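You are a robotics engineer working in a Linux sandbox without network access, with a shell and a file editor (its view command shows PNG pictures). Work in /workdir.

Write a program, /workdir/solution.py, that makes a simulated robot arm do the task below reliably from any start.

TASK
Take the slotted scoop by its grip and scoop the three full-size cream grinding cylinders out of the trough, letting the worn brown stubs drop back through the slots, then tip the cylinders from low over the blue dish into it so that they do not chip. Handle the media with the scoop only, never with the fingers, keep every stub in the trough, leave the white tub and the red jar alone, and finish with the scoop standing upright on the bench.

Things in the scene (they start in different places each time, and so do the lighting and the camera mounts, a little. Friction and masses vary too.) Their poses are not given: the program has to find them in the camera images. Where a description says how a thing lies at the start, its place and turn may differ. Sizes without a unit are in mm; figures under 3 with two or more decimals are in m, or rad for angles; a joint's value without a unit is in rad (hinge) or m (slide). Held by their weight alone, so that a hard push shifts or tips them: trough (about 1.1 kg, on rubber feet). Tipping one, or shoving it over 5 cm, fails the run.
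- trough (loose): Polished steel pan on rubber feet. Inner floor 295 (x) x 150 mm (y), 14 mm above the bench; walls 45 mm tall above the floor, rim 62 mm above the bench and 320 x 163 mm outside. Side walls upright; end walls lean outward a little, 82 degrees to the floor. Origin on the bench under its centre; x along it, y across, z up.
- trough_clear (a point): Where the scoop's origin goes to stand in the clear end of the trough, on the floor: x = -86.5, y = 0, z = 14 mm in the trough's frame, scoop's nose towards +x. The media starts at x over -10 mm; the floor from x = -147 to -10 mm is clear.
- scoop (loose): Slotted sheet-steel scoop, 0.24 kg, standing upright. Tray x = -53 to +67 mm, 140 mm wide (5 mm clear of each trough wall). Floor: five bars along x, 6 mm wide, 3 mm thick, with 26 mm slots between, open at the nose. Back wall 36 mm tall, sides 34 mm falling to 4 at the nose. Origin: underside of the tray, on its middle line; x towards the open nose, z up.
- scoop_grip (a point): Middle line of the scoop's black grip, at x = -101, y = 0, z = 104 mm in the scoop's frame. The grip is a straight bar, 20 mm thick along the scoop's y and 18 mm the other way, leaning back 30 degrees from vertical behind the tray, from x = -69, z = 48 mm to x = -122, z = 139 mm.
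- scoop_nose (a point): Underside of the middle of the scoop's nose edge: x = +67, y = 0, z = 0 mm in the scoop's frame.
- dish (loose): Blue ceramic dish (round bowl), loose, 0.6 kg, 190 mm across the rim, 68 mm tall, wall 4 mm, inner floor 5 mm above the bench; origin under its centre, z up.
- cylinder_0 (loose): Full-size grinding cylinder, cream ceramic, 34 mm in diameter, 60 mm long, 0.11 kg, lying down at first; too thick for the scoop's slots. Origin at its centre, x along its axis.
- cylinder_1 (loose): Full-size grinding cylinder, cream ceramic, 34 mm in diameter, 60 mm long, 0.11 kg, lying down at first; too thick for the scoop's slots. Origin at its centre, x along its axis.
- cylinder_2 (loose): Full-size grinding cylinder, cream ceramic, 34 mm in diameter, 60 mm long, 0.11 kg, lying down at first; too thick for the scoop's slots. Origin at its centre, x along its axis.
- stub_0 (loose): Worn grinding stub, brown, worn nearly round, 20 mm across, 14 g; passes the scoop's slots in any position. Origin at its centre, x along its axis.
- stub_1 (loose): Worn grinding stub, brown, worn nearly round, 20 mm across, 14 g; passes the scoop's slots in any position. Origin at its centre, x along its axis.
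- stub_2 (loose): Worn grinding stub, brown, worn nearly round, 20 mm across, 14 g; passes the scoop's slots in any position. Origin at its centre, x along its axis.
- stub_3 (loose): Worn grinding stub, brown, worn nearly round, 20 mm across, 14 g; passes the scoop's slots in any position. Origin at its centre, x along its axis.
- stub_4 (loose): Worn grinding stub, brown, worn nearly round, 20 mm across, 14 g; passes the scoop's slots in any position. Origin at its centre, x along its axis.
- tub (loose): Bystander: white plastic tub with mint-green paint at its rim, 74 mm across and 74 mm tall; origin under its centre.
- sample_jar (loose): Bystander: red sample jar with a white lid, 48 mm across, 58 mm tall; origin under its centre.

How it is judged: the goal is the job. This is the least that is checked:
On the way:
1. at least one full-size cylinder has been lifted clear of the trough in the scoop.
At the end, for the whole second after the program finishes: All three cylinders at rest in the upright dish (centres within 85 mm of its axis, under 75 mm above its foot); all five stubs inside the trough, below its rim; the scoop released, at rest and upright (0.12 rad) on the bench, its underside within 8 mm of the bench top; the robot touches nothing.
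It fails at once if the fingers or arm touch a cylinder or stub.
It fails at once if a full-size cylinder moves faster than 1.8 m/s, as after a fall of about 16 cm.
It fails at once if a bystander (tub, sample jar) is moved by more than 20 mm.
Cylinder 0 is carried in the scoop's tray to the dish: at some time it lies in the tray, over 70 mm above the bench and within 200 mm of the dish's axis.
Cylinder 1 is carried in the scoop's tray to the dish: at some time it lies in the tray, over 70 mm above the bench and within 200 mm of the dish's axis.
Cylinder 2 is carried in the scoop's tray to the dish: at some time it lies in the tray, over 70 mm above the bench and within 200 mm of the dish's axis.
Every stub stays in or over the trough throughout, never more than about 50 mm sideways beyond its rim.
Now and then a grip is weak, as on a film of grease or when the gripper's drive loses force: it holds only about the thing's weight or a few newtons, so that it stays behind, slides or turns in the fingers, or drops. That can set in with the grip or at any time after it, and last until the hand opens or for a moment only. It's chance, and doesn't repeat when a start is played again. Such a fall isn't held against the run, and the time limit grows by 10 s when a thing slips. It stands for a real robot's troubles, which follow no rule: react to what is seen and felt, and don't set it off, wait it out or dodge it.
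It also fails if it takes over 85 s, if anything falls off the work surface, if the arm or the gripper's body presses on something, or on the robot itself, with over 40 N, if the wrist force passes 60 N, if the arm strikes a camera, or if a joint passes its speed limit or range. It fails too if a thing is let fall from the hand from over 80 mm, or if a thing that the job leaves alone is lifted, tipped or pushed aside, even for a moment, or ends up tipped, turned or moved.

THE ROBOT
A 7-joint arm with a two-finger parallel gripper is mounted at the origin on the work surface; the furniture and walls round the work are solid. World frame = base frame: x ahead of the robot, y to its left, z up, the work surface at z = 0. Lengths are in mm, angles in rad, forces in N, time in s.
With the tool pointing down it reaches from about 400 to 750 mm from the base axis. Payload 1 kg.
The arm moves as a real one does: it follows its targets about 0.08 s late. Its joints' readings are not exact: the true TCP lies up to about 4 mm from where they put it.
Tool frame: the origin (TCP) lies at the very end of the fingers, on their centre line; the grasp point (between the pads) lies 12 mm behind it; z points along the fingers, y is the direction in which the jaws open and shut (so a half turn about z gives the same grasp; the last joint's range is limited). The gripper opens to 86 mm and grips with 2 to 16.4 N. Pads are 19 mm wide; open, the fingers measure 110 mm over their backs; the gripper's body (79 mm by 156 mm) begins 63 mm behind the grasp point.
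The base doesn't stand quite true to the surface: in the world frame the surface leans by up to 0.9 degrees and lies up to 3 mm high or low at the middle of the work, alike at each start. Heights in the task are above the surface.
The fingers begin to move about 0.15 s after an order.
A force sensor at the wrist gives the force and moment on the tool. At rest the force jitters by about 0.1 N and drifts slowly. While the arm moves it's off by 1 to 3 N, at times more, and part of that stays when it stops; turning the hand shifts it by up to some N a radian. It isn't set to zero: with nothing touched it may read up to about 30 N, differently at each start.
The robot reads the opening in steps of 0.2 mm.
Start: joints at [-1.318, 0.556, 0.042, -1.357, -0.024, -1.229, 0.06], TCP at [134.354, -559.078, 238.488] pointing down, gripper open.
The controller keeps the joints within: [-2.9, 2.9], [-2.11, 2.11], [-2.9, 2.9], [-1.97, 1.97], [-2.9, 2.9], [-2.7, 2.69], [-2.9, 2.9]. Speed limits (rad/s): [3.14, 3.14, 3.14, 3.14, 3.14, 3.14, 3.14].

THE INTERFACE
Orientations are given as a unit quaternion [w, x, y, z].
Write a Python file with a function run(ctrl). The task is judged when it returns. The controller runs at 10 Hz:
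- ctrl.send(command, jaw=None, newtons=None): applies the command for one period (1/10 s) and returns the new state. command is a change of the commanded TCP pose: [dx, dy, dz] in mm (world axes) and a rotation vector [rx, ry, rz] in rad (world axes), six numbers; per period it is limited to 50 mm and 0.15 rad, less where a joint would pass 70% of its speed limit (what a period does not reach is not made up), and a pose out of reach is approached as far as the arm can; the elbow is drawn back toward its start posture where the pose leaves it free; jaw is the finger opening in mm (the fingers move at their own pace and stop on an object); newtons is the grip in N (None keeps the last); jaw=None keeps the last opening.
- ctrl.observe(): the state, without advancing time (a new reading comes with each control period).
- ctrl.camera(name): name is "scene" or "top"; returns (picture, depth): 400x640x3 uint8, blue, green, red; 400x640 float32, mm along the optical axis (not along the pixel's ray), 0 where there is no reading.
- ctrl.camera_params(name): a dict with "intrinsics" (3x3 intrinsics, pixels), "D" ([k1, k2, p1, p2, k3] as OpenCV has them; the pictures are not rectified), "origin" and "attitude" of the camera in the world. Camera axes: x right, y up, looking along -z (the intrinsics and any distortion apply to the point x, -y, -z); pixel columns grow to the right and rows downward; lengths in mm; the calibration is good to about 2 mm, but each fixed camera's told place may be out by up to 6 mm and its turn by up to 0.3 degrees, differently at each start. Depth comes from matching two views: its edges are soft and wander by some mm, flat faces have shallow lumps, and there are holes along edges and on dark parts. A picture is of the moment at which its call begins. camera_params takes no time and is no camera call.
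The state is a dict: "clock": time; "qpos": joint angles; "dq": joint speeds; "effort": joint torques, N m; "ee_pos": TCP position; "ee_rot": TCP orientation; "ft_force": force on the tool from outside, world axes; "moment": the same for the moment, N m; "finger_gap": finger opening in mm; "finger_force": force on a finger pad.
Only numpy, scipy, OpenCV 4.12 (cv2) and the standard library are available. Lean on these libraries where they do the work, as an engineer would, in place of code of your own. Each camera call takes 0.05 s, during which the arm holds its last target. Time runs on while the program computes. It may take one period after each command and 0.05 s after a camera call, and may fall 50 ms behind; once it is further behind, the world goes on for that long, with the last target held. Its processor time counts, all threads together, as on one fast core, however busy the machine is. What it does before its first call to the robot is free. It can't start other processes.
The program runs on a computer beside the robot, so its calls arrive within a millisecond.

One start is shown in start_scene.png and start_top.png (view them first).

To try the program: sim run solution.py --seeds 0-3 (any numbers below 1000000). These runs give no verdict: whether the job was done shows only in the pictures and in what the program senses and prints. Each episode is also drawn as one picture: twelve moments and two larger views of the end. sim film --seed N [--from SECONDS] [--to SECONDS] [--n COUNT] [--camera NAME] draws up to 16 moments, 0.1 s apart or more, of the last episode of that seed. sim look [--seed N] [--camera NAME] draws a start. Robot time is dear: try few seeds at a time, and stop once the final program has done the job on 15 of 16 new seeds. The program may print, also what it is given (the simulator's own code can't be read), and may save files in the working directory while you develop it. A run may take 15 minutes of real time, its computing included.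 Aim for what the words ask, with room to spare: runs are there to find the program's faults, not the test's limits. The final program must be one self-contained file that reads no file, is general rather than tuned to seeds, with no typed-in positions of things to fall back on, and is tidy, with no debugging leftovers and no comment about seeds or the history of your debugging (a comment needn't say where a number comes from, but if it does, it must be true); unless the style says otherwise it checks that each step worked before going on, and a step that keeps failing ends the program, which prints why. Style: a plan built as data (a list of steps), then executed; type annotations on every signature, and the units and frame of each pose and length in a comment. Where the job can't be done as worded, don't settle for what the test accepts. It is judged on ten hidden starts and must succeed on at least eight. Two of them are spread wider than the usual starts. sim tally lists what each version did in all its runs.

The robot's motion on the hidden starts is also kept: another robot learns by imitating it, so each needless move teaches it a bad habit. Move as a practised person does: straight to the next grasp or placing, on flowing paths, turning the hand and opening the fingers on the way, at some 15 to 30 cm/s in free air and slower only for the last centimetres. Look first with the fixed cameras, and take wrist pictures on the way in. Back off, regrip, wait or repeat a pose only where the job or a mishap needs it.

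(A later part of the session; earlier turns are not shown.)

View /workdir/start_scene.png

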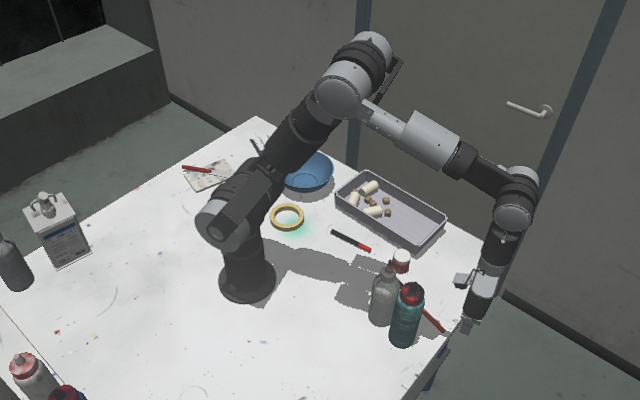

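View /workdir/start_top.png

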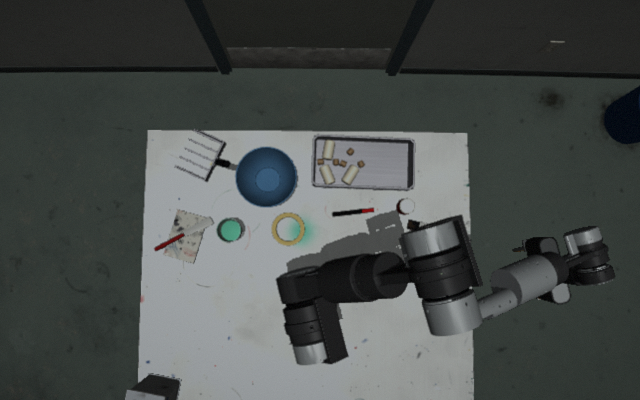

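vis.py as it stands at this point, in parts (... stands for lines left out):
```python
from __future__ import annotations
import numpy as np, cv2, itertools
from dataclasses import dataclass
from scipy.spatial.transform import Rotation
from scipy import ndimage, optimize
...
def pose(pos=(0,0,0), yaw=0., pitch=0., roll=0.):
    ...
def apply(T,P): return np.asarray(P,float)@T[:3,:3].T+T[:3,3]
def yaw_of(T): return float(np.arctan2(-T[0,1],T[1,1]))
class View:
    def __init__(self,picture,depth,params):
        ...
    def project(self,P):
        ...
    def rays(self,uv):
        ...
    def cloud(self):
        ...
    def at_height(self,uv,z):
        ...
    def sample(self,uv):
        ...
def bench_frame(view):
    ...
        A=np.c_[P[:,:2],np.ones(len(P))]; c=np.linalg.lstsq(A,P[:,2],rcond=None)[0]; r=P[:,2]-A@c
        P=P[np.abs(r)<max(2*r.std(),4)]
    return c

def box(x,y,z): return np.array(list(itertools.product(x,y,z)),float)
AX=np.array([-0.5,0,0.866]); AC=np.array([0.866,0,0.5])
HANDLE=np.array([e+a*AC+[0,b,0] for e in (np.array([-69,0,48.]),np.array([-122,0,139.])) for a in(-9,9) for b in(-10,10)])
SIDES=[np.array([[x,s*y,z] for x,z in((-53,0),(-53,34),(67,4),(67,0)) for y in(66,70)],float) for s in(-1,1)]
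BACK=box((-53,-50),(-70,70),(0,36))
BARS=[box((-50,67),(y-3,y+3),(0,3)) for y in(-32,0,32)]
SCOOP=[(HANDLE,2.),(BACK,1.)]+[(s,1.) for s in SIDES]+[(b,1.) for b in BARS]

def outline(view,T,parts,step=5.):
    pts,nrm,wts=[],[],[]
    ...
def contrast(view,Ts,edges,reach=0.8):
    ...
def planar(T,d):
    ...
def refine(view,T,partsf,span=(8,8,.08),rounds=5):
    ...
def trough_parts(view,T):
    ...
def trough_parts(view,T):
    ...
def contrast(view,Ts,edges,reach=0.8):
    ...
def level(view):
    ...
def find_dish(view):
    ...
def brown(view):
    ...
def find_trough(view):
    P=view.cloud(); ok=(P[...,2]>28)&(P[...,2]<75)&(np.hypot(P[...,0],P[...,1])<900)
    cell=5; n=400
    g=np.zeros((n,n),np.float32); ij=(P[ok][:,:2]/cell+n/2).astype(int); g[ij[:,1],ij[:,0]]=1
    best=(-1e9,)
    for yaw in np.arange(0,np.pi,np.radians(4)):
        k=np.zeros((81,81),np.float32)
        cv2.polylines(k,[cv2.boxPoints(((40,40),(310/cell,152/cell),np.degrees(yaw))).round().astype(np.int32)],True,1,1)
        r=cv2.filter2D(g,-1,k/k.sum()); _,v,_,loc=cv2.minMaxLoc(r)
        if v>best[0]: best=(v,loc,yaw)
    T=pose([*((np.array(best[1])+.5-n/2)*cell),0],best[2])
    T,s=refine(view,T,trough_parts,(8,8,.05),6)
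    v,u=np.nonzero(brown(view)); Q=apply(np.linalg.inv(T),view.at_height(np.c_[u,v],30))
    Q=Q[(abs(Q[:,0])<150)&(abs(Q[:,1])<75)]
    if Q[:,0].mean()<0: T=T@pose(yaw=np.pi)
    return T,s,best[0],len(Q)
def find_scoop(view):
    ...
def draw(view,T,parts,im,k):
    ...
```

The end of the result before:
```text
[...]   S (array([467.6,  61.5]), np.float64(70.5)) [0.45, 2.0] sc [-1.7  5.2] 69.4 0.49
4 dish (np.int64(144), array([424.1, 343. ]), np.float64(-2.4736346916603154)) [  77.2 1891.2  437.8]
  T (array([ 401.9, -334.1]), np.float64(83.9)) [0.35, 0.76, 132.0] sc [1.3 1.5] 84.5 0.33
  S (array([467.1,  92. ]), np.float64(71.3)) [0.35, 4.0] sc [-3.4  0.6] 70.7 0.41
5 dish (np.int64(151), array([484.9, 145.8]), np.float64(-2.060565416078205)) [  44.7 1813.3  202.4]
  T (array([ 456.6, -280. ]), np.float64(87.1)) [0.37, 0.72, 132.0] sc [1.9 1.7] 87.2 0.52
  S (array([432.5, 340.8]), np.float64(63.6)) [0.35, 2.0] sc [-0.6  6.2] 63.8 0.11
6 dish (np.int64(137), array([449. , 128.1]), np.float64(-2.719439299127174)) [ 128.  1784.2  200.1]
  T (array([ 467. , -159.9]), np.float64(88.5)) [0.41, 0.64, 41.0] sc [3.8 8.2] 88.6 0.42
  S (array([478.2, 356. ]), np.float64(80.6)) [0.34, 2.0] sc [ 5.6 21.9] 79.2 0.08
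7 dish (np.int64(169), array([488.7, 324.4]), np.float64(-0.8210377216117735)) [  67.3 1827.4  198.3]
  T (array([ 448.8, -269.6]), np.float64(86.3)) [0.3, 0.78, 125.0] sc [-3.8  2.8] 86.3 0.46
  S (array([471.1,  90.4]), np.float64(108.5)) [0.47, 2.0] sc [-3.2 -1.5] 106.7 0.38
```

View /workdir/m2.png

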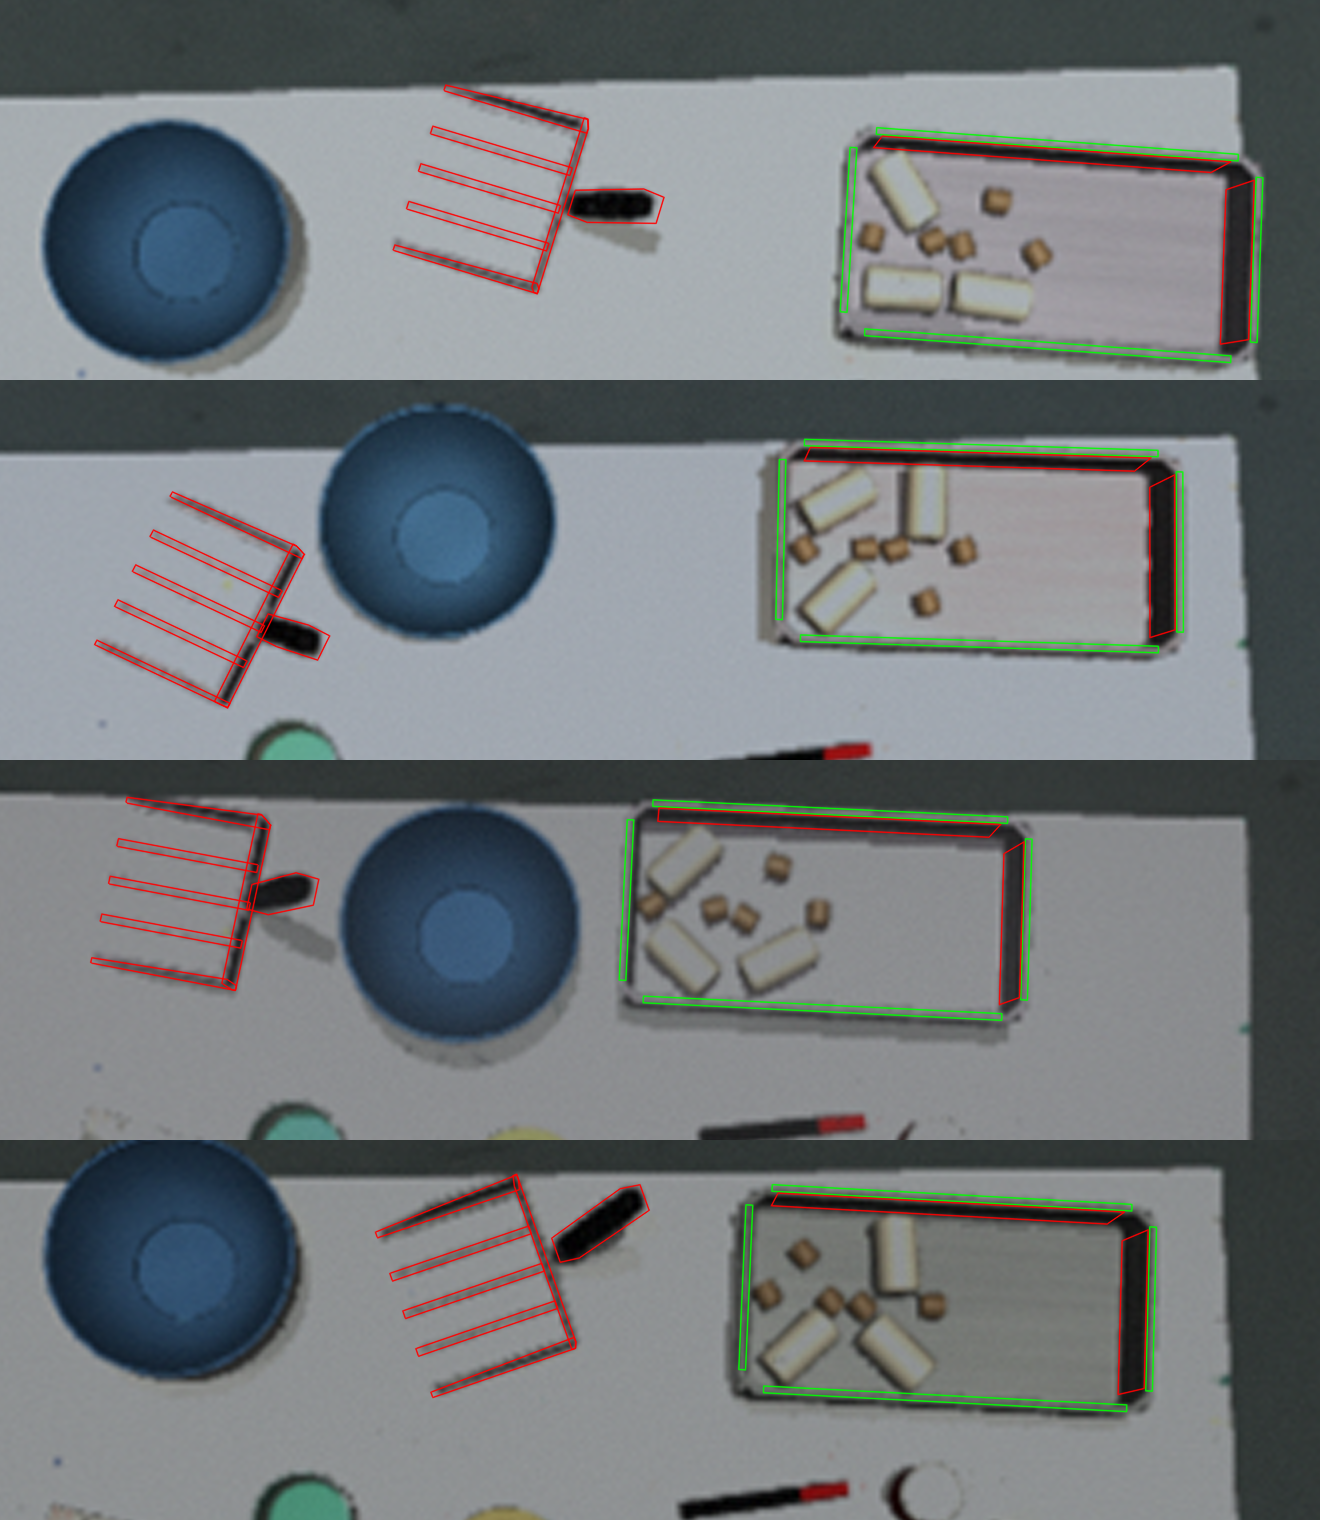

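```bash
cd /workdir; python3 - <<'E'
s=open('vis.py').read()
s=s.replace("cell=5; n=400","cell=8; n=200").replace("k=np.zeros((81,81),np.float32)","k=np.zeros((51,51),np.float32)").replace("((40,40),","((25,25),").replace("np.hypot(P[...,0],P[...,1])<900","np.hypot(P[...,0],P[...,1])<790").replace("refine(view,T,trough_parts,(8,8,.05),6)","refine(view,T,trough_parts,(10,10,.06),6)").replace("for y in(66,70)","for y in(67,70)")
open('vis.py','w').write(s)
E
cat > exp_body.py <<'E'
import pickle,time
np.set_printoptions(precision=2,suppress=True,linewidth=200)
def tcp_of(s):
    T=np.eye(4); T[:3,:3]=Rotation.from_quat(s['ee_rot'],scalar_first=True).as_matrix(); T[:3,3]=s['ee_pos']; return T
def q_of(T): return np.r_[T[:3,3],Rotation.from_matrix(T[:3,:3]).as_euler('ZYX')]
class Arm:
    def __init__(s,ctrl):
        s.c=ctrl; s.s=ctrl.observe(); s.want=tcp_of(s.s); s.log=[]; s.pics=[]; s.tag=''
    def step(s,T,jaw=None,n=None):
        d=np.r_[T[:3,3]-s.want[:3,3],Rotation.from_matrix(T[:3,:3]@s.want[:3,:3].T).as_rotvec()]
        s.s=s.c.send(d,jaw,n); s.want=T; s.log.append((s.tag,T,dict(s.s)))
    def move(s,G,pts,jaw=None,stop=None,tag=''):
        s.tag=tag
        q=[q_of(s.want@G)]; t=[0]
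        for T,v in pts:
            p=q_of(T); t.append(t[-1]+max(np.linalg.norm(p[:3]-q[-1][:3])/v,np.abs(p[3:]-q[-1][3:]).max()/(v/250),.05)); q.append(p)
        q=np.array(q); tt=np.arange(-.2,t[-1]+.3,.1)
        Q=np.array([np.interp(tt,t,c) for c in q.T]).T
        Q=ndimage.convolve1d(Q,np.array([1,2,3,2,1])/9,axis=0,mode='nearest')
        for p in Q[1:]:
            s.step(pose(p[:3],*p[3:])@np.linalg.inv(G),jaw)
            if stop and stop(): return True
    def hold(s,n,jaw=None,N=None):
        for _ in range(n): s.step(s.want,jaw,N)
    def snap(s,name):
        s.pics.append((name,dict(s.s),{n:(*s.c.camera(n),s.c.camera_params(n)) for n in('top','scene')}))
def run(ctrl):
    a=Arm(ctrl); a.snap('start')
    top=View(*a.pics[0][2]['top']); sc=View(*a.pics[0][2]['scene'])
    D=find_dish(top)[1]; T=find_trough(top)[0]; S=find_scoop(top)[0]
    T2=refine(sc,T,trough_parts,(12,12,.03),6)[0]; off=(T2[:3,3]-T[:3,3])/2; print('off',off)
    T[:3,3]+=off; S[:3,3]+=off; D=D+off[:2]
    print(q_of(T),q_of(S),D)
    tilt=np.radians(30)
    H=pose((-101,0,104),pitch=-tilt)@pose(pitch=np.pi)@pose((0,0,12))   # tcp in scoop
    G=np.linalg.inv(H); N=pose((67,0,0)); GN=G@N
    GT=pose(pitch=np.pi)
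    g=S@H; pre=g@pose((0,0,-70))
    mid=pose((400,-330,260),np.pi/2+.1,-.25)
    a.move(GT,[(mid,250),(pre@GT,250)],jaw=50,tag='approach'); a.hold(3); a.snap('pre')
    a.move(GT,[(g@GT,100)],tag='down'); a.hold(3); a.snap('open')
    a.tag='close';a.hold(10,0,16.4); a.snap('closed')
    up=pose((0,0,90))@S
    a.move(G,[(up,120)],tag='lift'); a.hold(5); a.snap('lifted')
    over=T@pose((-18,0,85),pitch=.12)
    a.move(GN,[(over,200)],tag='carry'); a.hold(5); a.snap('over')
    f0=a.s['ft_force'].copy()
    print('touch',a.move(GN,[(T@pose((-18,0,30),pitch=.12),60),(T@pose((-18,0,-10),pitch=.12),20)],stop=lambda:a.s['ft_force'][2]-f0[2]>2.,tag='insert'))
    a.hold(3); a.snap('in'); z=(np.linalg.inv(T)@a.want@GN)[2,3]; print('z',z)
    if z<35:
        print('push',a.move(GN,[(T@pose((155,0,z),pitch=.12),50)],stop=lambda:(a.s['ft_force']-f0)@T[:3,0]<-8,tag='push'))
        a.hold(3); a.snap('end'); x=(np.linalg.inv(T)@a.want@GN)[0,3]; print('x',x)
        a.move(GN,[(T@pose((x-2,0,z+2),pitch=0),40),(T@pose((x+2,0,z+38),pitch=-.3),50),(T@pose((x-10,0,z+110),pitch=-.3),80)],tag='raise'); a.hold(10); a.snap('raised')
    pickle.dump((a.log,a.pics,T,S,D,H),open('data/exp.pkl','wb'))
E
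cat vis.py exp_body.py > exp.py; sim run exp.py --seeds 0
```

```text
seed 0: ran (14.53 s, 0.93 s of it while the program computed)
  peaks (forces smoothed over 0.04 s; joint_speed as a share of its limit): {'wrist_N': 5.13, 'joint_speed': 0.16}
  printed:
    off [-2.72  0.28  0.  ]
    [ 450.84 -188.97    0.      1.45    0.      0.  ] [459.15 111.62   0.     1.81   0.     0.  ] [480.17 442.89]
    touch True
    z 49.00000000000006
seed 0 drawn, picture: /workdir/pics/film_9_0.png
1 run
```

View /workdir/pics/film_9_0.png

```bash
cd /workdir; cat > show.py <<'E'
import pickle,sys
from vis import *
np.set_printoptions(precision=2,suppress=True,linewidth=200)
def tcp_of(s):
    T=np.eye(4); T[:3,:3]=Rotation.from_quat(s['ee_rot'],scalar_first=True).as_matrix(); T[:3,3]=s['ee_pos']; return T
log,pics,T,S,D,H=pickle.load(open('data/exp.pkl','rb'))
for tag,W,s in log[int(sys.argv[1]) if len(sys.argv)>1 else 0:]:
    M=tcp_of(s); print(f"{s['clock']:.2f} {tag:8}",W[:3,3].round(0),(M[:3,3]-W[:3,3]).round(1),np.degrees(Rotation.from_matrix(M[:3,:3]@W[:3,:3].T).as_rotvec()).round(1),'F',s['ft_force'],'M',s['moment'],round(s['finger_gap'],1),round(s['finger_force'],1))
rows=[]
for name,s,c in pics[1:]:
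    r=[]
    for n in c:
        v=View(*c[n]); Sx=tcp_of(s)@np.linalg.inv(H); k=4
        im=cv2.resize(v.bgr,None,fx=k,fy=k,interpolation=cv2.INTER_CUBIC); 
        if len(sys.argv)<3: draw(v,Sx,SCOOP,im,k)
        u=(v.project(apply(Sx,[-50,0,70]))*k).astype(int); im=cv2.getRectSubPix(im,(400,400) if 0 else (440,400),tuple(map(float,u))); cv2.putText(im,name,(5,20),0,.7,(0,255,255),2); r.append(im)
    rows.append(np.hstack(r))
if len(rows)%2: rows.append(rows[0]*0)
cv2.imwrite('m.png',cv2.convertScaleAbs(np.vstack([np.hstack(rows[i:i+2]) for i in range(0,len(rows),2)]),alpha=1.3))
print([ (n,s['qpos']) for n,s,c in pics])
E
python3 show.py
```

View /workdir/m.png

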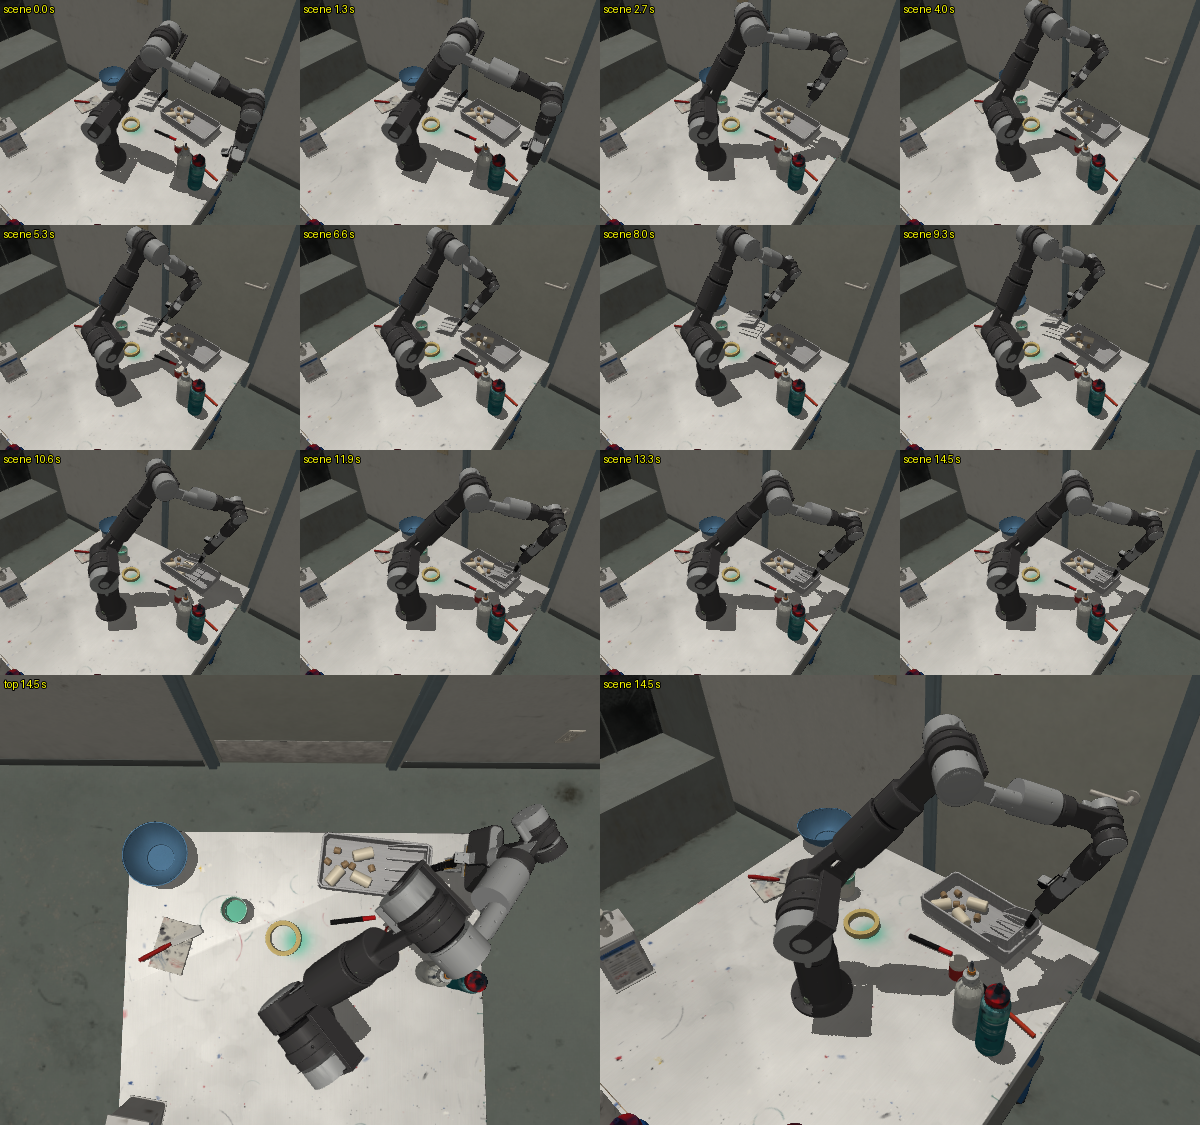

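```text
1.02 approach [ 137. -554.  236.] [-1.9 -1.8 -0.2] [-0.1 -0.   0. ] F [ 3.58  5.31 -9.07] M [ 0.17 -0.03  0.06] 85.5 0.0
1.12 approach [ 143. -548.  236.] [-6.5 -6.1  0.6] [-0.5 -0.  -0.1] F [ 1.94  5.53 -9.23] M [0.17 0.05 0.05] 81.5 0.0
1.23 approach [ 156. -537.  237.] [ -9.5 -12.    2.1] [-1.  -0.1  0.1] F [ 2.75  4.58 -9.01] M [0.11 0.02 0.06] 65.9 0.0
1.32 approach [ 172. -523.  239.] [-11.5 -14.2   2.2] [-1.2 -0.1  0.3] F [ 1.26  5.21 -9.33] M [0.14 0.01 0.05] 52.5 0.0
1.43 approach [ 191. -507.  241.] [-12.4 -15.2   2.3] [-1.3 -0.1  0.4] F [  3.1    4.69 -10.86] M [ 0.16 -0.02  0.05] 50.2 0.0
1.52 approach [ 210. -491.  243.] [-12.8 -15.2   2.6] [-1.3 -0.1  0.4] F [ 2.28  6.47 -8.31] M [ 0.15 -0.04  0.05] 50.1 0.0
1.62 approach [ 230. -475.  244.] [-14.3 -15.6   2.9] [-1.4 -0.   0.3] F [ 3.29  6.87 -7.44] M [ 0.15 -0.03  0.04] 50.1 0.0
1.73 approach [ 249. -459.  246.] [-15.1 -16.    2.9] [-1.4  0.   0.2] F [ 3.7   6.54 -9.23] M [ 0.13 -0.02  0.05] 50.1 0.0
1.82 approach [ 268. -442.  248.] [-14.5 -15.9   2.9] [-1.4 -0.   0.2] F [ 3.19  5.83 -8.36] M [ 0.12 -0.05  0.04] 50.1 0.0
1.93 approach [ 287. -426.  250.] [-15.1 -15.5   2.4] [-1.4  0.1  0.2] F [ 4.7   5.93 -8.43] M [ 0.1  -0.04  0.04] 50.1 0.0
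2.02 approach [ 306. -410.  251.] [-16.1 -14.    1.1] [-1.2  0.2  0.3] F [ 4.43  5.7  -9.44] M [ 0.08 -0.05  0.04] 50.1 0.0
2.12 approach [ 325. -394.  253.] [-16.6 -13.5   1. ] [-1.1  0.3  0.3] F [ 2.05  5.8  -8.35] M [ 0.06 -0.05  0.04] 50.1 0.0
2.23 approach [ 344. -378.  255.] [-16.5 -14.    2.6] [-1.3  0.2  0.3] F [ 2.29  4.7  -7.83] M [ 0.03 -0.05  0.03] 50.1 0.0
2.33 approach [ 363. -362.  257.] [-16.5 -14.2   4.7] [-1.5  0.1  0.3] F [ 3.3   7.04 -7.27] M [ 0.05 -0.04  0.04] 50.1 0.0
2.42 approach [ 380. -345.  257.] [-15.2 -15.1   5.9] [-1.6 -0.   0.2] F [ 3.57  5.41 -9.35] M [ 0.02 -0.07  0.03] 50.1 0.0
2.52 approach [ 395. -326.  256.] [-13.1 -16.4   7.1] [-1.7 -0.1  0. ] F [ 2.    4.59 -8.07] M [-0.01 -0.08  0.03] 50.1 0.0
2.62 approach [ 405. -306.  251.] [ -8.9 -19.3  10.4] [-1.8 -0.2 -0.2] F [ 4.46  4.13 -8.14] M [-0.06 -0.11  0.01] 50.1 0.0
2.73 approach [ 413. -283.  244.] [ -6.  -20.6  12.2] [-1.8 -0.3 -0.4] F [ 4.77  5.98 -9.26] M [-0.05 -0.08  0.02] 50.1 0.0
2.83 approach [ 420. -261.  237.] [ -5.2 -19.6  10. ] [-1.5 -0.1 -0.4] F [ 2.86  6.34 -7.83] M [-0.05 -0.06  0.02] 50.1 0.0
2.92 approach [ 426. -238.  229.] [ -5.2 -19.7   8.8] [-1.4  0.  -0.4] F [ 5.07  4.84 -8.27] M [-0.08 -0.07  0.01] 50.1 0.0
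3.02 approach [ 433. -215.  221.] [ -5.2 -19.6   8.4] [-1.3 -0.  -0.4] F [ 2.83  3.34 -5.47] M [-0.1  -0.06  0.02] 50.1 0.0
3.12 approach [ 439. -192.  214.] [ -4.5 -19.2   8.9] [-1.4 -0.1 -0.4] F [ 3.22  5.47 -8.39] M [-0.12 -0.07  0.  ] 50.1 0.0
3.23 approach [ 446. -169.  206.] [ -4.1 -19.2   9.8] [-1.4 -0.3 -0.3] F [ 2.93  3.39 -6.74] M [-0.11 -0.08  0.01] 50.1 0.0
3.33 approach [ 452. -146.  198.] [ -4.2 -19.    9. ] [-1.3 -0.2 -0.3] F [ 4.69  3.43 -8.28] M [-0.14 -0.08  0.02] 50.1 0.0
3.42 approach [ 459. -123.  191.] [ -4.2 -19.    8.6] [-1.3 -0.2 -0.3] F [ 1.96  5.09 -6.49] M [-0.16 -0.08  0.  ] 50.1 0.0
3.52 approach [ 465. -100.  183.] [ -4.1 -18.9   8.3] [-1.3 -0.2 -0.3] F [ 3.96  5.28 -8.6 ] M [-0.16 -0.09  0.  ] 50.1 0.0
3.62 approach [472. -77. 175.] [ -4.1 -18.9   8.1] [-1.3 -0.2 -0.3] F [ 1.94  4.55 -9.46] M [-0.2  -0.1  -0.01] 50.1 0.0
3.73 approach [478. -55. 168.] [ -4.  -18.3   7.8] [-1.2 -0.2 -0.3] F [ 1.47  5.1  -7.12] M [-0.21 -0.1  -0.01] 50.1 0.0
3.83 approach [484. -36. 161.] [ -3.5 -15.6   6.9] [-1.1 -0.1 -0.2] F [ 4.74  5.28 -7.11] M [-0.19 -0.11 -0.01] 50.1 0.0
3.92 approach [487. -23. 157.] [ -2.5 -11.3   5.5] [-0.9 -0.1 -0. ] F [ 2.44  6.24 -8.09] M [-0.19 -0.12 -0.01] 50.1 0.0
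4.03 approach [489. -17. 155.] [-1.3 -6.8  3.9] [-0.7 -0.   0.1] F [ 2.83  6.81 -7.39] M [-0.21 -0.15 -0.03] 50.1 0.0
4.12 approach [490. -15. 154.] [-0.8 -4.6  3. ] [-0.6  0.   0.1] F [ 3.3   4.54 -7.59] M [-0.25 -0.14 -0.03] 50.1 0.0
4.22 approach [490. -15. 154.] [-0.6 -3.1  2.7] [-0.5  0.1  0.1] F [ 3.35  4.86 -7.1 ] M [-0.23 -0.14 -0.02] 50.1 0.0
4.33 approach [490. -15. 154.] [-0.4 -2.   2.9] [-0.4  0.1  0.1] F [ 2.74  5.15 -7.52] M [-0.26 -0.12 -0.01] 50.1 0.0
4.42 approach [490. -15. 154.] [-0.7 -1.8  2.8] [-0.4  0.1  0.1] F [ 2.44  5.36 -7.72] M [-0.24 -0.11 -0.02] 50.1 0.0
4.62 down     [490. -14. 153.] [-1.  -3.5  3.1] [-0.5  0.1  0. ] F [ 3.12  4.77 -7.13] M [-0.25 -0.12 -0.02] 50.1 0.0
4.72 down     [489. -13. 150.] [-0.3 -4.6  4.9] [-0.5  0.1  0. ] F [ 2.82  5.1  -7.09] M [-0.25 -0.11 -0.01] 50.1 0.0
4.83 down     [488.  -9. 145.] [ 3.2 -6.7  8. ] [-0.6 -0.3 -0. ] F [ 3.58  4.85 -7.41] M [-0.24 -0.14 -0.03] 50.1 0.0
4.92 down     [487.  -5. 137.] [ 2.9 -7.2  9.1] [-0.6 -0.3 -0. ] F [ 3.25  5.43 -6.48] M [-0.24 -0.11 -0.  ] 50.1 0.0
5.03 down     [486.  -0. 128.] [ 1.8 -6.9  9.1] [-0.5 -0.1  0. ] F [ 3.36  4.9  -7.41] M [-0.24 -0.12 -0.01] 50.1 0.0
5.12 down     [485.   5. 120.] [ 1.3 -6.7  8.8] [-0.5 -0.1  0.1] F [ 1.32  4.94 -8.12] M [-0.25 -0.12 -0.01] 50.1 0.0
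5.22 down     [484.  10. 111.] [ 1.1 -6.7  8.7] [-0.5 -0.   0.1] F [ 4.08  4.03 -7.04] M [-0.24 -0.13 -0.02] 50.1 0.0
5.33 down     [483.  14. 103.] [ 0.8 -6.3  7.9] [-0.5  0.   0.1] F [ 2.49  5.37 -8.54] M [-0.24 -0.11 -0.01] 50.1 0.0
5.42 down     [482.  17.  97.] [ 0.4 -5.5  6.6] [-0.5  0.   0.1] F [ 2.46  5.37 -7.78] M [-0.25 -0.12 -0.01] 50.1 0.0
5.53 down     [482.  19.  95.] [-0.  -4.4  4.6] [-0.5  0.   0.1] F [ 2.77  5.01 -6.86] M [-0.25 -0.12 -0.02] 50.1 0.0
5.62 down     [481.  19.  94.] [-0.  -3.9  3.5] [-0.5  0.   0.1] F [ 2.55  5.47 -7.39] M [-0.25 -0.12 -0.01] 50.1 0.0
5.72 down     [481.  19.  94.] [ 0.1 -3.8  3. ] [-0.5 -0.   0. ] F [ 3.09  4.94 -7.25] M [-0.25 -0.13 -0.02] 50.1 0.0
5.83 down     [481.  19.  94.] [-0.  -3.9  3.1] [-0.5 -0.   0. ] F [ 2.92  5.07 -7.34] M [-0.24 -0.12 -0.02] 50.1 0.0
5.92 down     [481.  19.  94.] [-0.1 -3.9  3. ] [-0.5 -0.   0. ] F [ 3.06  5.12 -7.17] M [-0.25 -0.12 -0.01] 50.1 0.0
6.12 close    [481.  19.  94.] [-0.2 -3.8  3. ] [-0.5 -0.   0. ] F [ 2.9   5.32 -7.33] M [-0.24 -0.11 -0.01] 50.1 0.0
6.22 close    [481.  19.  94.] [-0.6 -3.7  2.5] [-0.5  0.   0. ] F [ 2.82  4.76 -7.46] M [-0.26 -0.12 -0.02] 46.1 0.0
6.33 close    [481.  19.  94.] [-0.5 -3.7  2.4] [-0.5  0.   0. ] F [ 3.06  4.92 -7.13] M [-0.24 -0.14 -0.02] 30.3 0.0
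6.42 close    [481.  19.  94.] [-1.4 -3.7  2.5] [-0.5  0.1  0. ] F [ 2.6   5.09 -7.25] M [-0.24 -0.02  0.01] 20.0 16.4
6.53 close    [481.  19.  94.] [-1.4 -3.6  2.4] [-0.5  0.1  0. ] F [ 2.85  4.78 -6.89] M [-0.29 -0.03  0.01] 20.0 16.4
6.62 close    [481.  19.  94.] [-1.4 -3.6  2.5] [-0.5  0.1  0. ] F [ 3.08  4.76 -6.74] M [-0.29 -0.06 -0.01] 20.0 16.4
6.72 close    [481.  19.  94.] [-1.3 -3.6  2.5] [-0.5  0.1  0. ] F [ 2.98  5.03 -7.64] M [-0.34 -0.02  0.01] 20.0 16.4
6.83 close    [481.  19.  94.] [-1.2 -3.5  2.4] [-0.5  0.1  0.1] F [ 2.75  5.19 -8.44] M [-0.38  0.01  0.04] 20.0 16.4
6.92 close    [481.  19.  94.] [-0.9 -3.5  2.5] [-0.5  0.1  0.1] F [ 2.29  5.56 -8.41] M [-0.39 -0.    0.04] 20.0 16.4
7.03 close    [481.  19.  94.] [-0.5 -3.6  2.7] [-0.5  0.   0.1] F [ 2.57  5.15 -8.89] M [-0.41 -0.02  0.03] 20.0 16.4
7.22 lift     [481.  19.  95.] [-0.3 -3.7  1.6] [-0.5  0.   0. ] F [ 2.64  5.61 -9.16] M [-0.44 -0.08 -0.  ] 20.0 16.4
7.33 lift     [481.  19.  99.] [-0.4 -3.7 -1.8] [-0.5  0.1  0.1] F [ 3.38  5.33 -9.84] M [-0.61 -0.22 -0.05] 20.0 16.4
7.42 lift     [481.  19. 107.] [-2.  -3.6 -6.5] [-0.4  0.4  0.2] F [  1.86   5.9  -10.84] M [-0.7  -0.19  0.01] 20.0 16.4
7.53 lift     [481.  19. 118.] [-1.1 -3.7 -6.7] [-0.4  0.3  0.1] F [  3.33   5.93 -10.37] M [-0.69 -0.25 -0.02] 20.0 16.4
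7.62 lift     [481.  19. 130.] [-0.2 -3.8 -6. ] [-0.5  0.1  0.1] F [  2.44   5.24 -11.14] M [-0.71 -0.23 -0.02] 20.0 16.4
7.72 lift     [481.  19. 142.] [-0.1 -3.7 -5.1] [-0.5 -0.   0. ] F [  2.14   5.94 -10.88] M [-0.67 -0.21 -0.  ] 20.0 16.4
7.83 lift     [481.  19. 154.] [-0.1 -3.2 -4.7] [-0.4 -0.   0. ] F [  3.19   6.03 -10.48] M [-0.66 -0.21 -0.01] 20.0 16.4
7.92 lift     [481.  19. 165.] [-0.  -3.2 -4. ] [-0.4 -0.   0. ] F [ 2.53  6.55 -8.87] M [-0.68 -0.2  -0.02] 20.0 16.4
8.03 lift     [481.  19. 174.] [ 0.1 -3.1 -2.5] [-0.4 -0.1 -0. ] F [  2.78   5.48 -10.67] M [-0.64 -0.2  -0.01] 20.0 16.4
8.12 lift     [481.  19. 180.] [ 0.2 -3.1 -0.2] [-0.4 -0.1 -0. ] F [ 2.2   5.34 -9.02] M [-0.61 -0.19 -0.01] 20.0 16.4
8.22 lift     [481.  19. 183.] [ 0.2 -3.3  1.8] [-0.5 -0.1  0. ] F [ 2.39  5.42 -8.98] M [-0.65 -0.19 -0.  ] 20.0 16.4
8.32 lift     [481.  19. 184.] [-0.1 -3.6  2.7] [-0.5 -0.   0. ] F [ 2.7   4.54 -9.24] M [-0.65 -0.19 -0.01] 20.0 16.4
8.43 lift     [481.  19. 184.] [-0.3 -3.6  2.8] [-0.5  0.   0. ] F [ 2.67  5.   -9.64] M [-0.65 -0.2  -0.01] 20.0 16.4
8.53 lift     [481.  19. 184.] [-0.3 -3.7  3. ] [-0.5  0.   0. ] F [ 2.74  5.26 -9.8 ] M [-0.64 -0.21 -0.  ] 20.0 16.4
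8.62 lift     [481.  19. 184.] [-0.2 -3.8  3. ] [-0.5  0.   0. ] F [ 2.84  4.86 -9.97] M [-0.65 -0.21 -0.02] 20.0 16.4
8.72 lift     [481.  19. 184.] [-0.2 -3.9  3.1] [-0.6  0.   0. ] F [ 2.97  5.16 -9.73] M [-0.65 -0.21 -0.01] 20.0 16.4
8.82 lift     [481.  19. 184.] [-0.2 -4.1  3.1] [-0.6  0.  -0. ] F [  2.81   5.24 -10.02] M [-0.65 -0.21 -0.01] 20.0 16.4
9.03 carry    [481.  17. 184.] [ 0.  -2.   3.1] [-0.6 -0.   0.2] F [ 2.7   5.11 -9.64] M [-0.64 -0.2  -0.02] 20.0 16.4
9.12 carry    [480.  10. 184.] [0.5 3.3 3. ] [-0.4  0.   0.6] F [ 3.06  5.75 -9.54] M [-0.59 -0.22 -0.02] 20.0 16.4
9.22 carry    [478.  -3. 184.] [1.2 9.4 2.9] [-0.2  0.   0.9] F [  2.37   6.28 -10.99] M [-0.51 -0.21 -0.02] 20.0 16.4
9.32 carry    [476. -21. 185.] [ 2.  10.6  2.7] [-0.2  0.   0.8] F [  4.07   5.79 -10.09] M [-0.59 -0.2  -0.02] 20.0 16.4
9.43 carry    [473. -41. 186.] [2.  9.9 2.8] [-0.3  0.   0.7] F [ 3.18  5.86 -7.95] M [-0.64 -0.15  0.  ] 20.0 16.4
9.53 carry    [470. -61. 187.] [2.1 8.9 3.7] [-0.3 -0.1  0.7] F [  2.92   5.65 -10.53] M [-0.64 -0.15 -0.01] 20.0 16.4
9.62 carry    [468. -81. 187.] [2.2 8.5 5. ] [-0.4 -0.2  0.6] F [ 5.33  5.07 -8.97] M [-0.61 -0.12  0.01] 20.0 16.4
9.72 carry    [ 465. -100.  188.] [2.4 8.7 4.8] [-0.4 -0.2  0.7] F [  3.02   5.08 -11.12] M [-0.61 -0.16 -0.02] 20.0 16.4
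9.82 carry    [ 462. -120.  189.] [1.8 8.8 3.8] [-0.3 -0.   0.7] F [  3.99   5.53 -10.23] M [-0.6  -0.08  0.02] 20.0 16.4
9.93 carry    [ 460. -140.  190.] [1.9 8.9 3.1] [-0.3  0.   0.7] F [  2.89   5.94 -11.16] M [-0.59 -0.11 -0.  ] 20.0 16.4
10.03 carry    [ 457. -159.  190.] [1.8 9.1 2.8] [-0.3  0.1  0.7] F [  3.11   7.51 -12.11] M [-0.57 -0.07  0.01] 20.0 16.4
10.12 carry    [ 454. -179.  191.] [1.7 9.1 2.7] [-0.2  0.1  0.7] F [  4.02   6.1  -10.81] M [-0.42 -0.09 -0.01] 20.0 16.4
10.22 carry    [ 452. -198.  192.] [1.6 9.4 2.6] [-0.2  0.1  0.7] F [ 1.35  6.59 -9.16] M [-0.41  0.01  0.02] 20.0 16.4
10.32 carry    [ 449. -218.  192.] [1.7 9.5 2.6] [-0.2  0.1  0.7] F [ 4.59  5.06 -9.59] M [-0.3  -0.03 -0.02] 20.0 16.4
10.43 carry    [ 446. -237.  193.] [2.  8.7 2.4] [-0.3  0.1  0.7] F [ 4.22  5.13 -9.55] M [-0.5  -0.06 -0.02] 20.0 16.4
10.53 carry    [ 444. -256.  194.] [1.2 8.8 2.3] [-0.2  0.2  0.7] F [ 3.52  4.46 -8.87] M [-0.45  0.04  0.03] 20.0 16.4
10.62 carry    [ 441. -276.  194.] [1.7 8.6 2.3] [-0.3  0.1  0.7] F [  5.41   3.69 -10.02] M [-0.54 -0.06 -0.01] 20.0 16.4
10.72 carry    [ 439. -295.  195.] [1.  8.2 2.2] [-0.3  0.2  0.7] F [ 5.    4.37 -9.66] M [-0.49  0.    0.02] 20.0 16.4
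10.82 carry    [ 436. -314.  196.] [0.2 7.5 2. ] [-0.3  0.3  0.6] F [  3.58   3.06 -10.7 ] M [-0.49 -0.01  0.01] 20.0 16.4
10.93 carry    [ 434. -331.  196.] [-1.4  4.9  1.9] [-0.4  0.3  0.4] F [  4.46   2.8  -10.95] M [-0.55  0.03  0.02] 20.0 16.4
11.03 carry    [ 432. -345.  197.] [-2.6  1.5  1.6] [-0.5  0.4  0.2] F [ 4.36  2.84 -9.67] M [-0.58  0.03  0.01] 20.0 16.4
11.12 carry    [ 431. -352.  197.] [-2.3 -1.7  1.7] [-0.5  0.3  0. ] F [  3.33   3.62 -10.31] M [-0.58  0.    0.01] 20.0 16.4
11.22 carry    [ 431. -355.  197.] [-1.3 -3.2  2.2] [-0.5  0.3  0. ] F [  4.04   4.73 -10.49] M [-0.51  0.    0.  ] 20.0 16.4
11.32 carry    [ 431. -355.  197.] [-0.5 -3.6  2.7] [-0.5  0.2  0. ] F [  3.49   4.54 -10.44] M [-0.49  0.01  0.01] 20.0 16.4
11.43 carry    [ 431. -355.  197.] [ 0.  -3.3  2.5] [-0.4  0.2  0.1] F [  4.02   4.51 -11.11] M [-0.47  0.02  0.01] 20.0 16.4
11.53 carry    [ 431. -355.  197.] [ 0.4 -3.4  2.5] [-0.4  0.2  0.1] F [  3.91   4.9  -10.63] M [-0.46  0.02  0.02] 20.0 16.4
11.62 carry    [ 431. -355.  197.] [ 0.3 -3.8  2.3] [-0.4  0.2  0.1] F [  3.81   4.89 -10.17] M [-0.47  0.03  0.01] 20.0 16.4
11.72 carry    [ 431. -355.  197.] [ 0.5 -4.2  2.2] [-0.4  0.2  0.1] F [ 4.24  4.69 -9.85] M [-0.45  0.03  0.02] 20.0 16.4
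11.82 carry    [ 431. -355.  197.] [ 0.5 -4.4  1.7] [-0.4  0.2  0. ] F [  3.59   4.7  -10.16] M [-0.48  0.03  0.02] 20.0 16.4
12.03 insert   [ 431. -355.  197.] [ 0.2 -4.   2.9] [-0.5  0.2  0. ] F [  4.28   4.31 -10.54] M [-0.49  0.   -0.  ] 20.0 16.4
12.12 insert   [ 431. -355.  195.] [ 0.2 -3.9  4.3] [-0.5  0.2  0. ] F [  4.47   4.62 -10.22] M [-0.45  0.03  0.02] 20.0 16.4
12.22 insert   [ 431. -355.  191.] [ 0.1 -3.9  6.2] [-0.5  0.1  0. ] F [  4.06   4.84 -10.05] M [-0.46  0.02  0.02] 20.0 16.4
12.32 insert   [ 431. -355.  185.] [ 0.  -4.1  9.2] [-0.7  0.1 -0. ] F [  3.65   5.54 -10.  ] M [-0.43  0.1   0.07] 20.0 16.4
12.43 insert   [ 431. -355.  179.] [ 0.  -4.4 11.1] [-0.8 -0.  -0. ] F [ 3.12  5.46 -9.54] M [-0.4   0.16  0.12] 20.0 16.4
12.53 insert   [ 431. -355.  173.] [ 0.  -4.1  9.3] [-0.7  0.1 -0.1] F [  3.44   6.13 -10.41] M [-0.45  0.1   0.06] 20.0 16.4
12.62 insert   [ 431. -355.  167.] [ 0.2 -3.8  8.1] [-0.6  0.1 -0. ] F [  3.64   5.08 -10.28] M [-0.46  0.07  0.04] 20.0 16.4
12.72 insert   [ 431. -355.  161.] [ 0.  -3.   9.1] [-0.3  0.   0.1] F [ 3.47  6.22 -4.82] M [ 0.4  -0.1   0.17] 20.0 16.4
12.82 insert   [ 431. -355.  161.] [-1.  -1.7  2.3] [-0.2  0.4  0.2] F [  2.89   6.03 -11.58] M [-0.17  0.34  0.17] 20.0 16.4
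12.93 insert   [ 431. -355.  161.] [-1.  -2.5  1.8] [-0.3  0.3  0.2] F [  3.07   5.62 -10.92] M [-0.1   0.39  0.24] 20.0 16.4
13.03 insert   [ 431. -355.  161.] [-1.1 -2.6  1.5] [-0.3  0.3  0.2] F [  3.08   5.82 -10.37] M [-0.05  0.37  0.24] 20.0 16.4
[('start', array([-1.32,  0.56,  0.04, -1.37, -0.02, -1.23,  0.06])), ('pre', array([-0.43,  0.6 ,  0.25, -1.6 ,  0.34, -1.21,  0.96])), ('open', array([-0.36,  0.67,  0.22, -1.69,  0.39, -1.05,  0.92])), ('closed', array([-0.35,  0.67,  0.21, -1.68,  0.39, -1.05,  0.92])), ('lifted', array([-0.34,  0.54,  0.19, -1.61,  0.39, -1.24,  0.99])), ('over', array([-0.89,  0.72,  0.14, -1.2 ,  0.22, -1.48,  0.87])), ('in', array([-0.91,  0.75,  0.17, -1.26,  0.2 , -1.4 ,  0.86]))]
```

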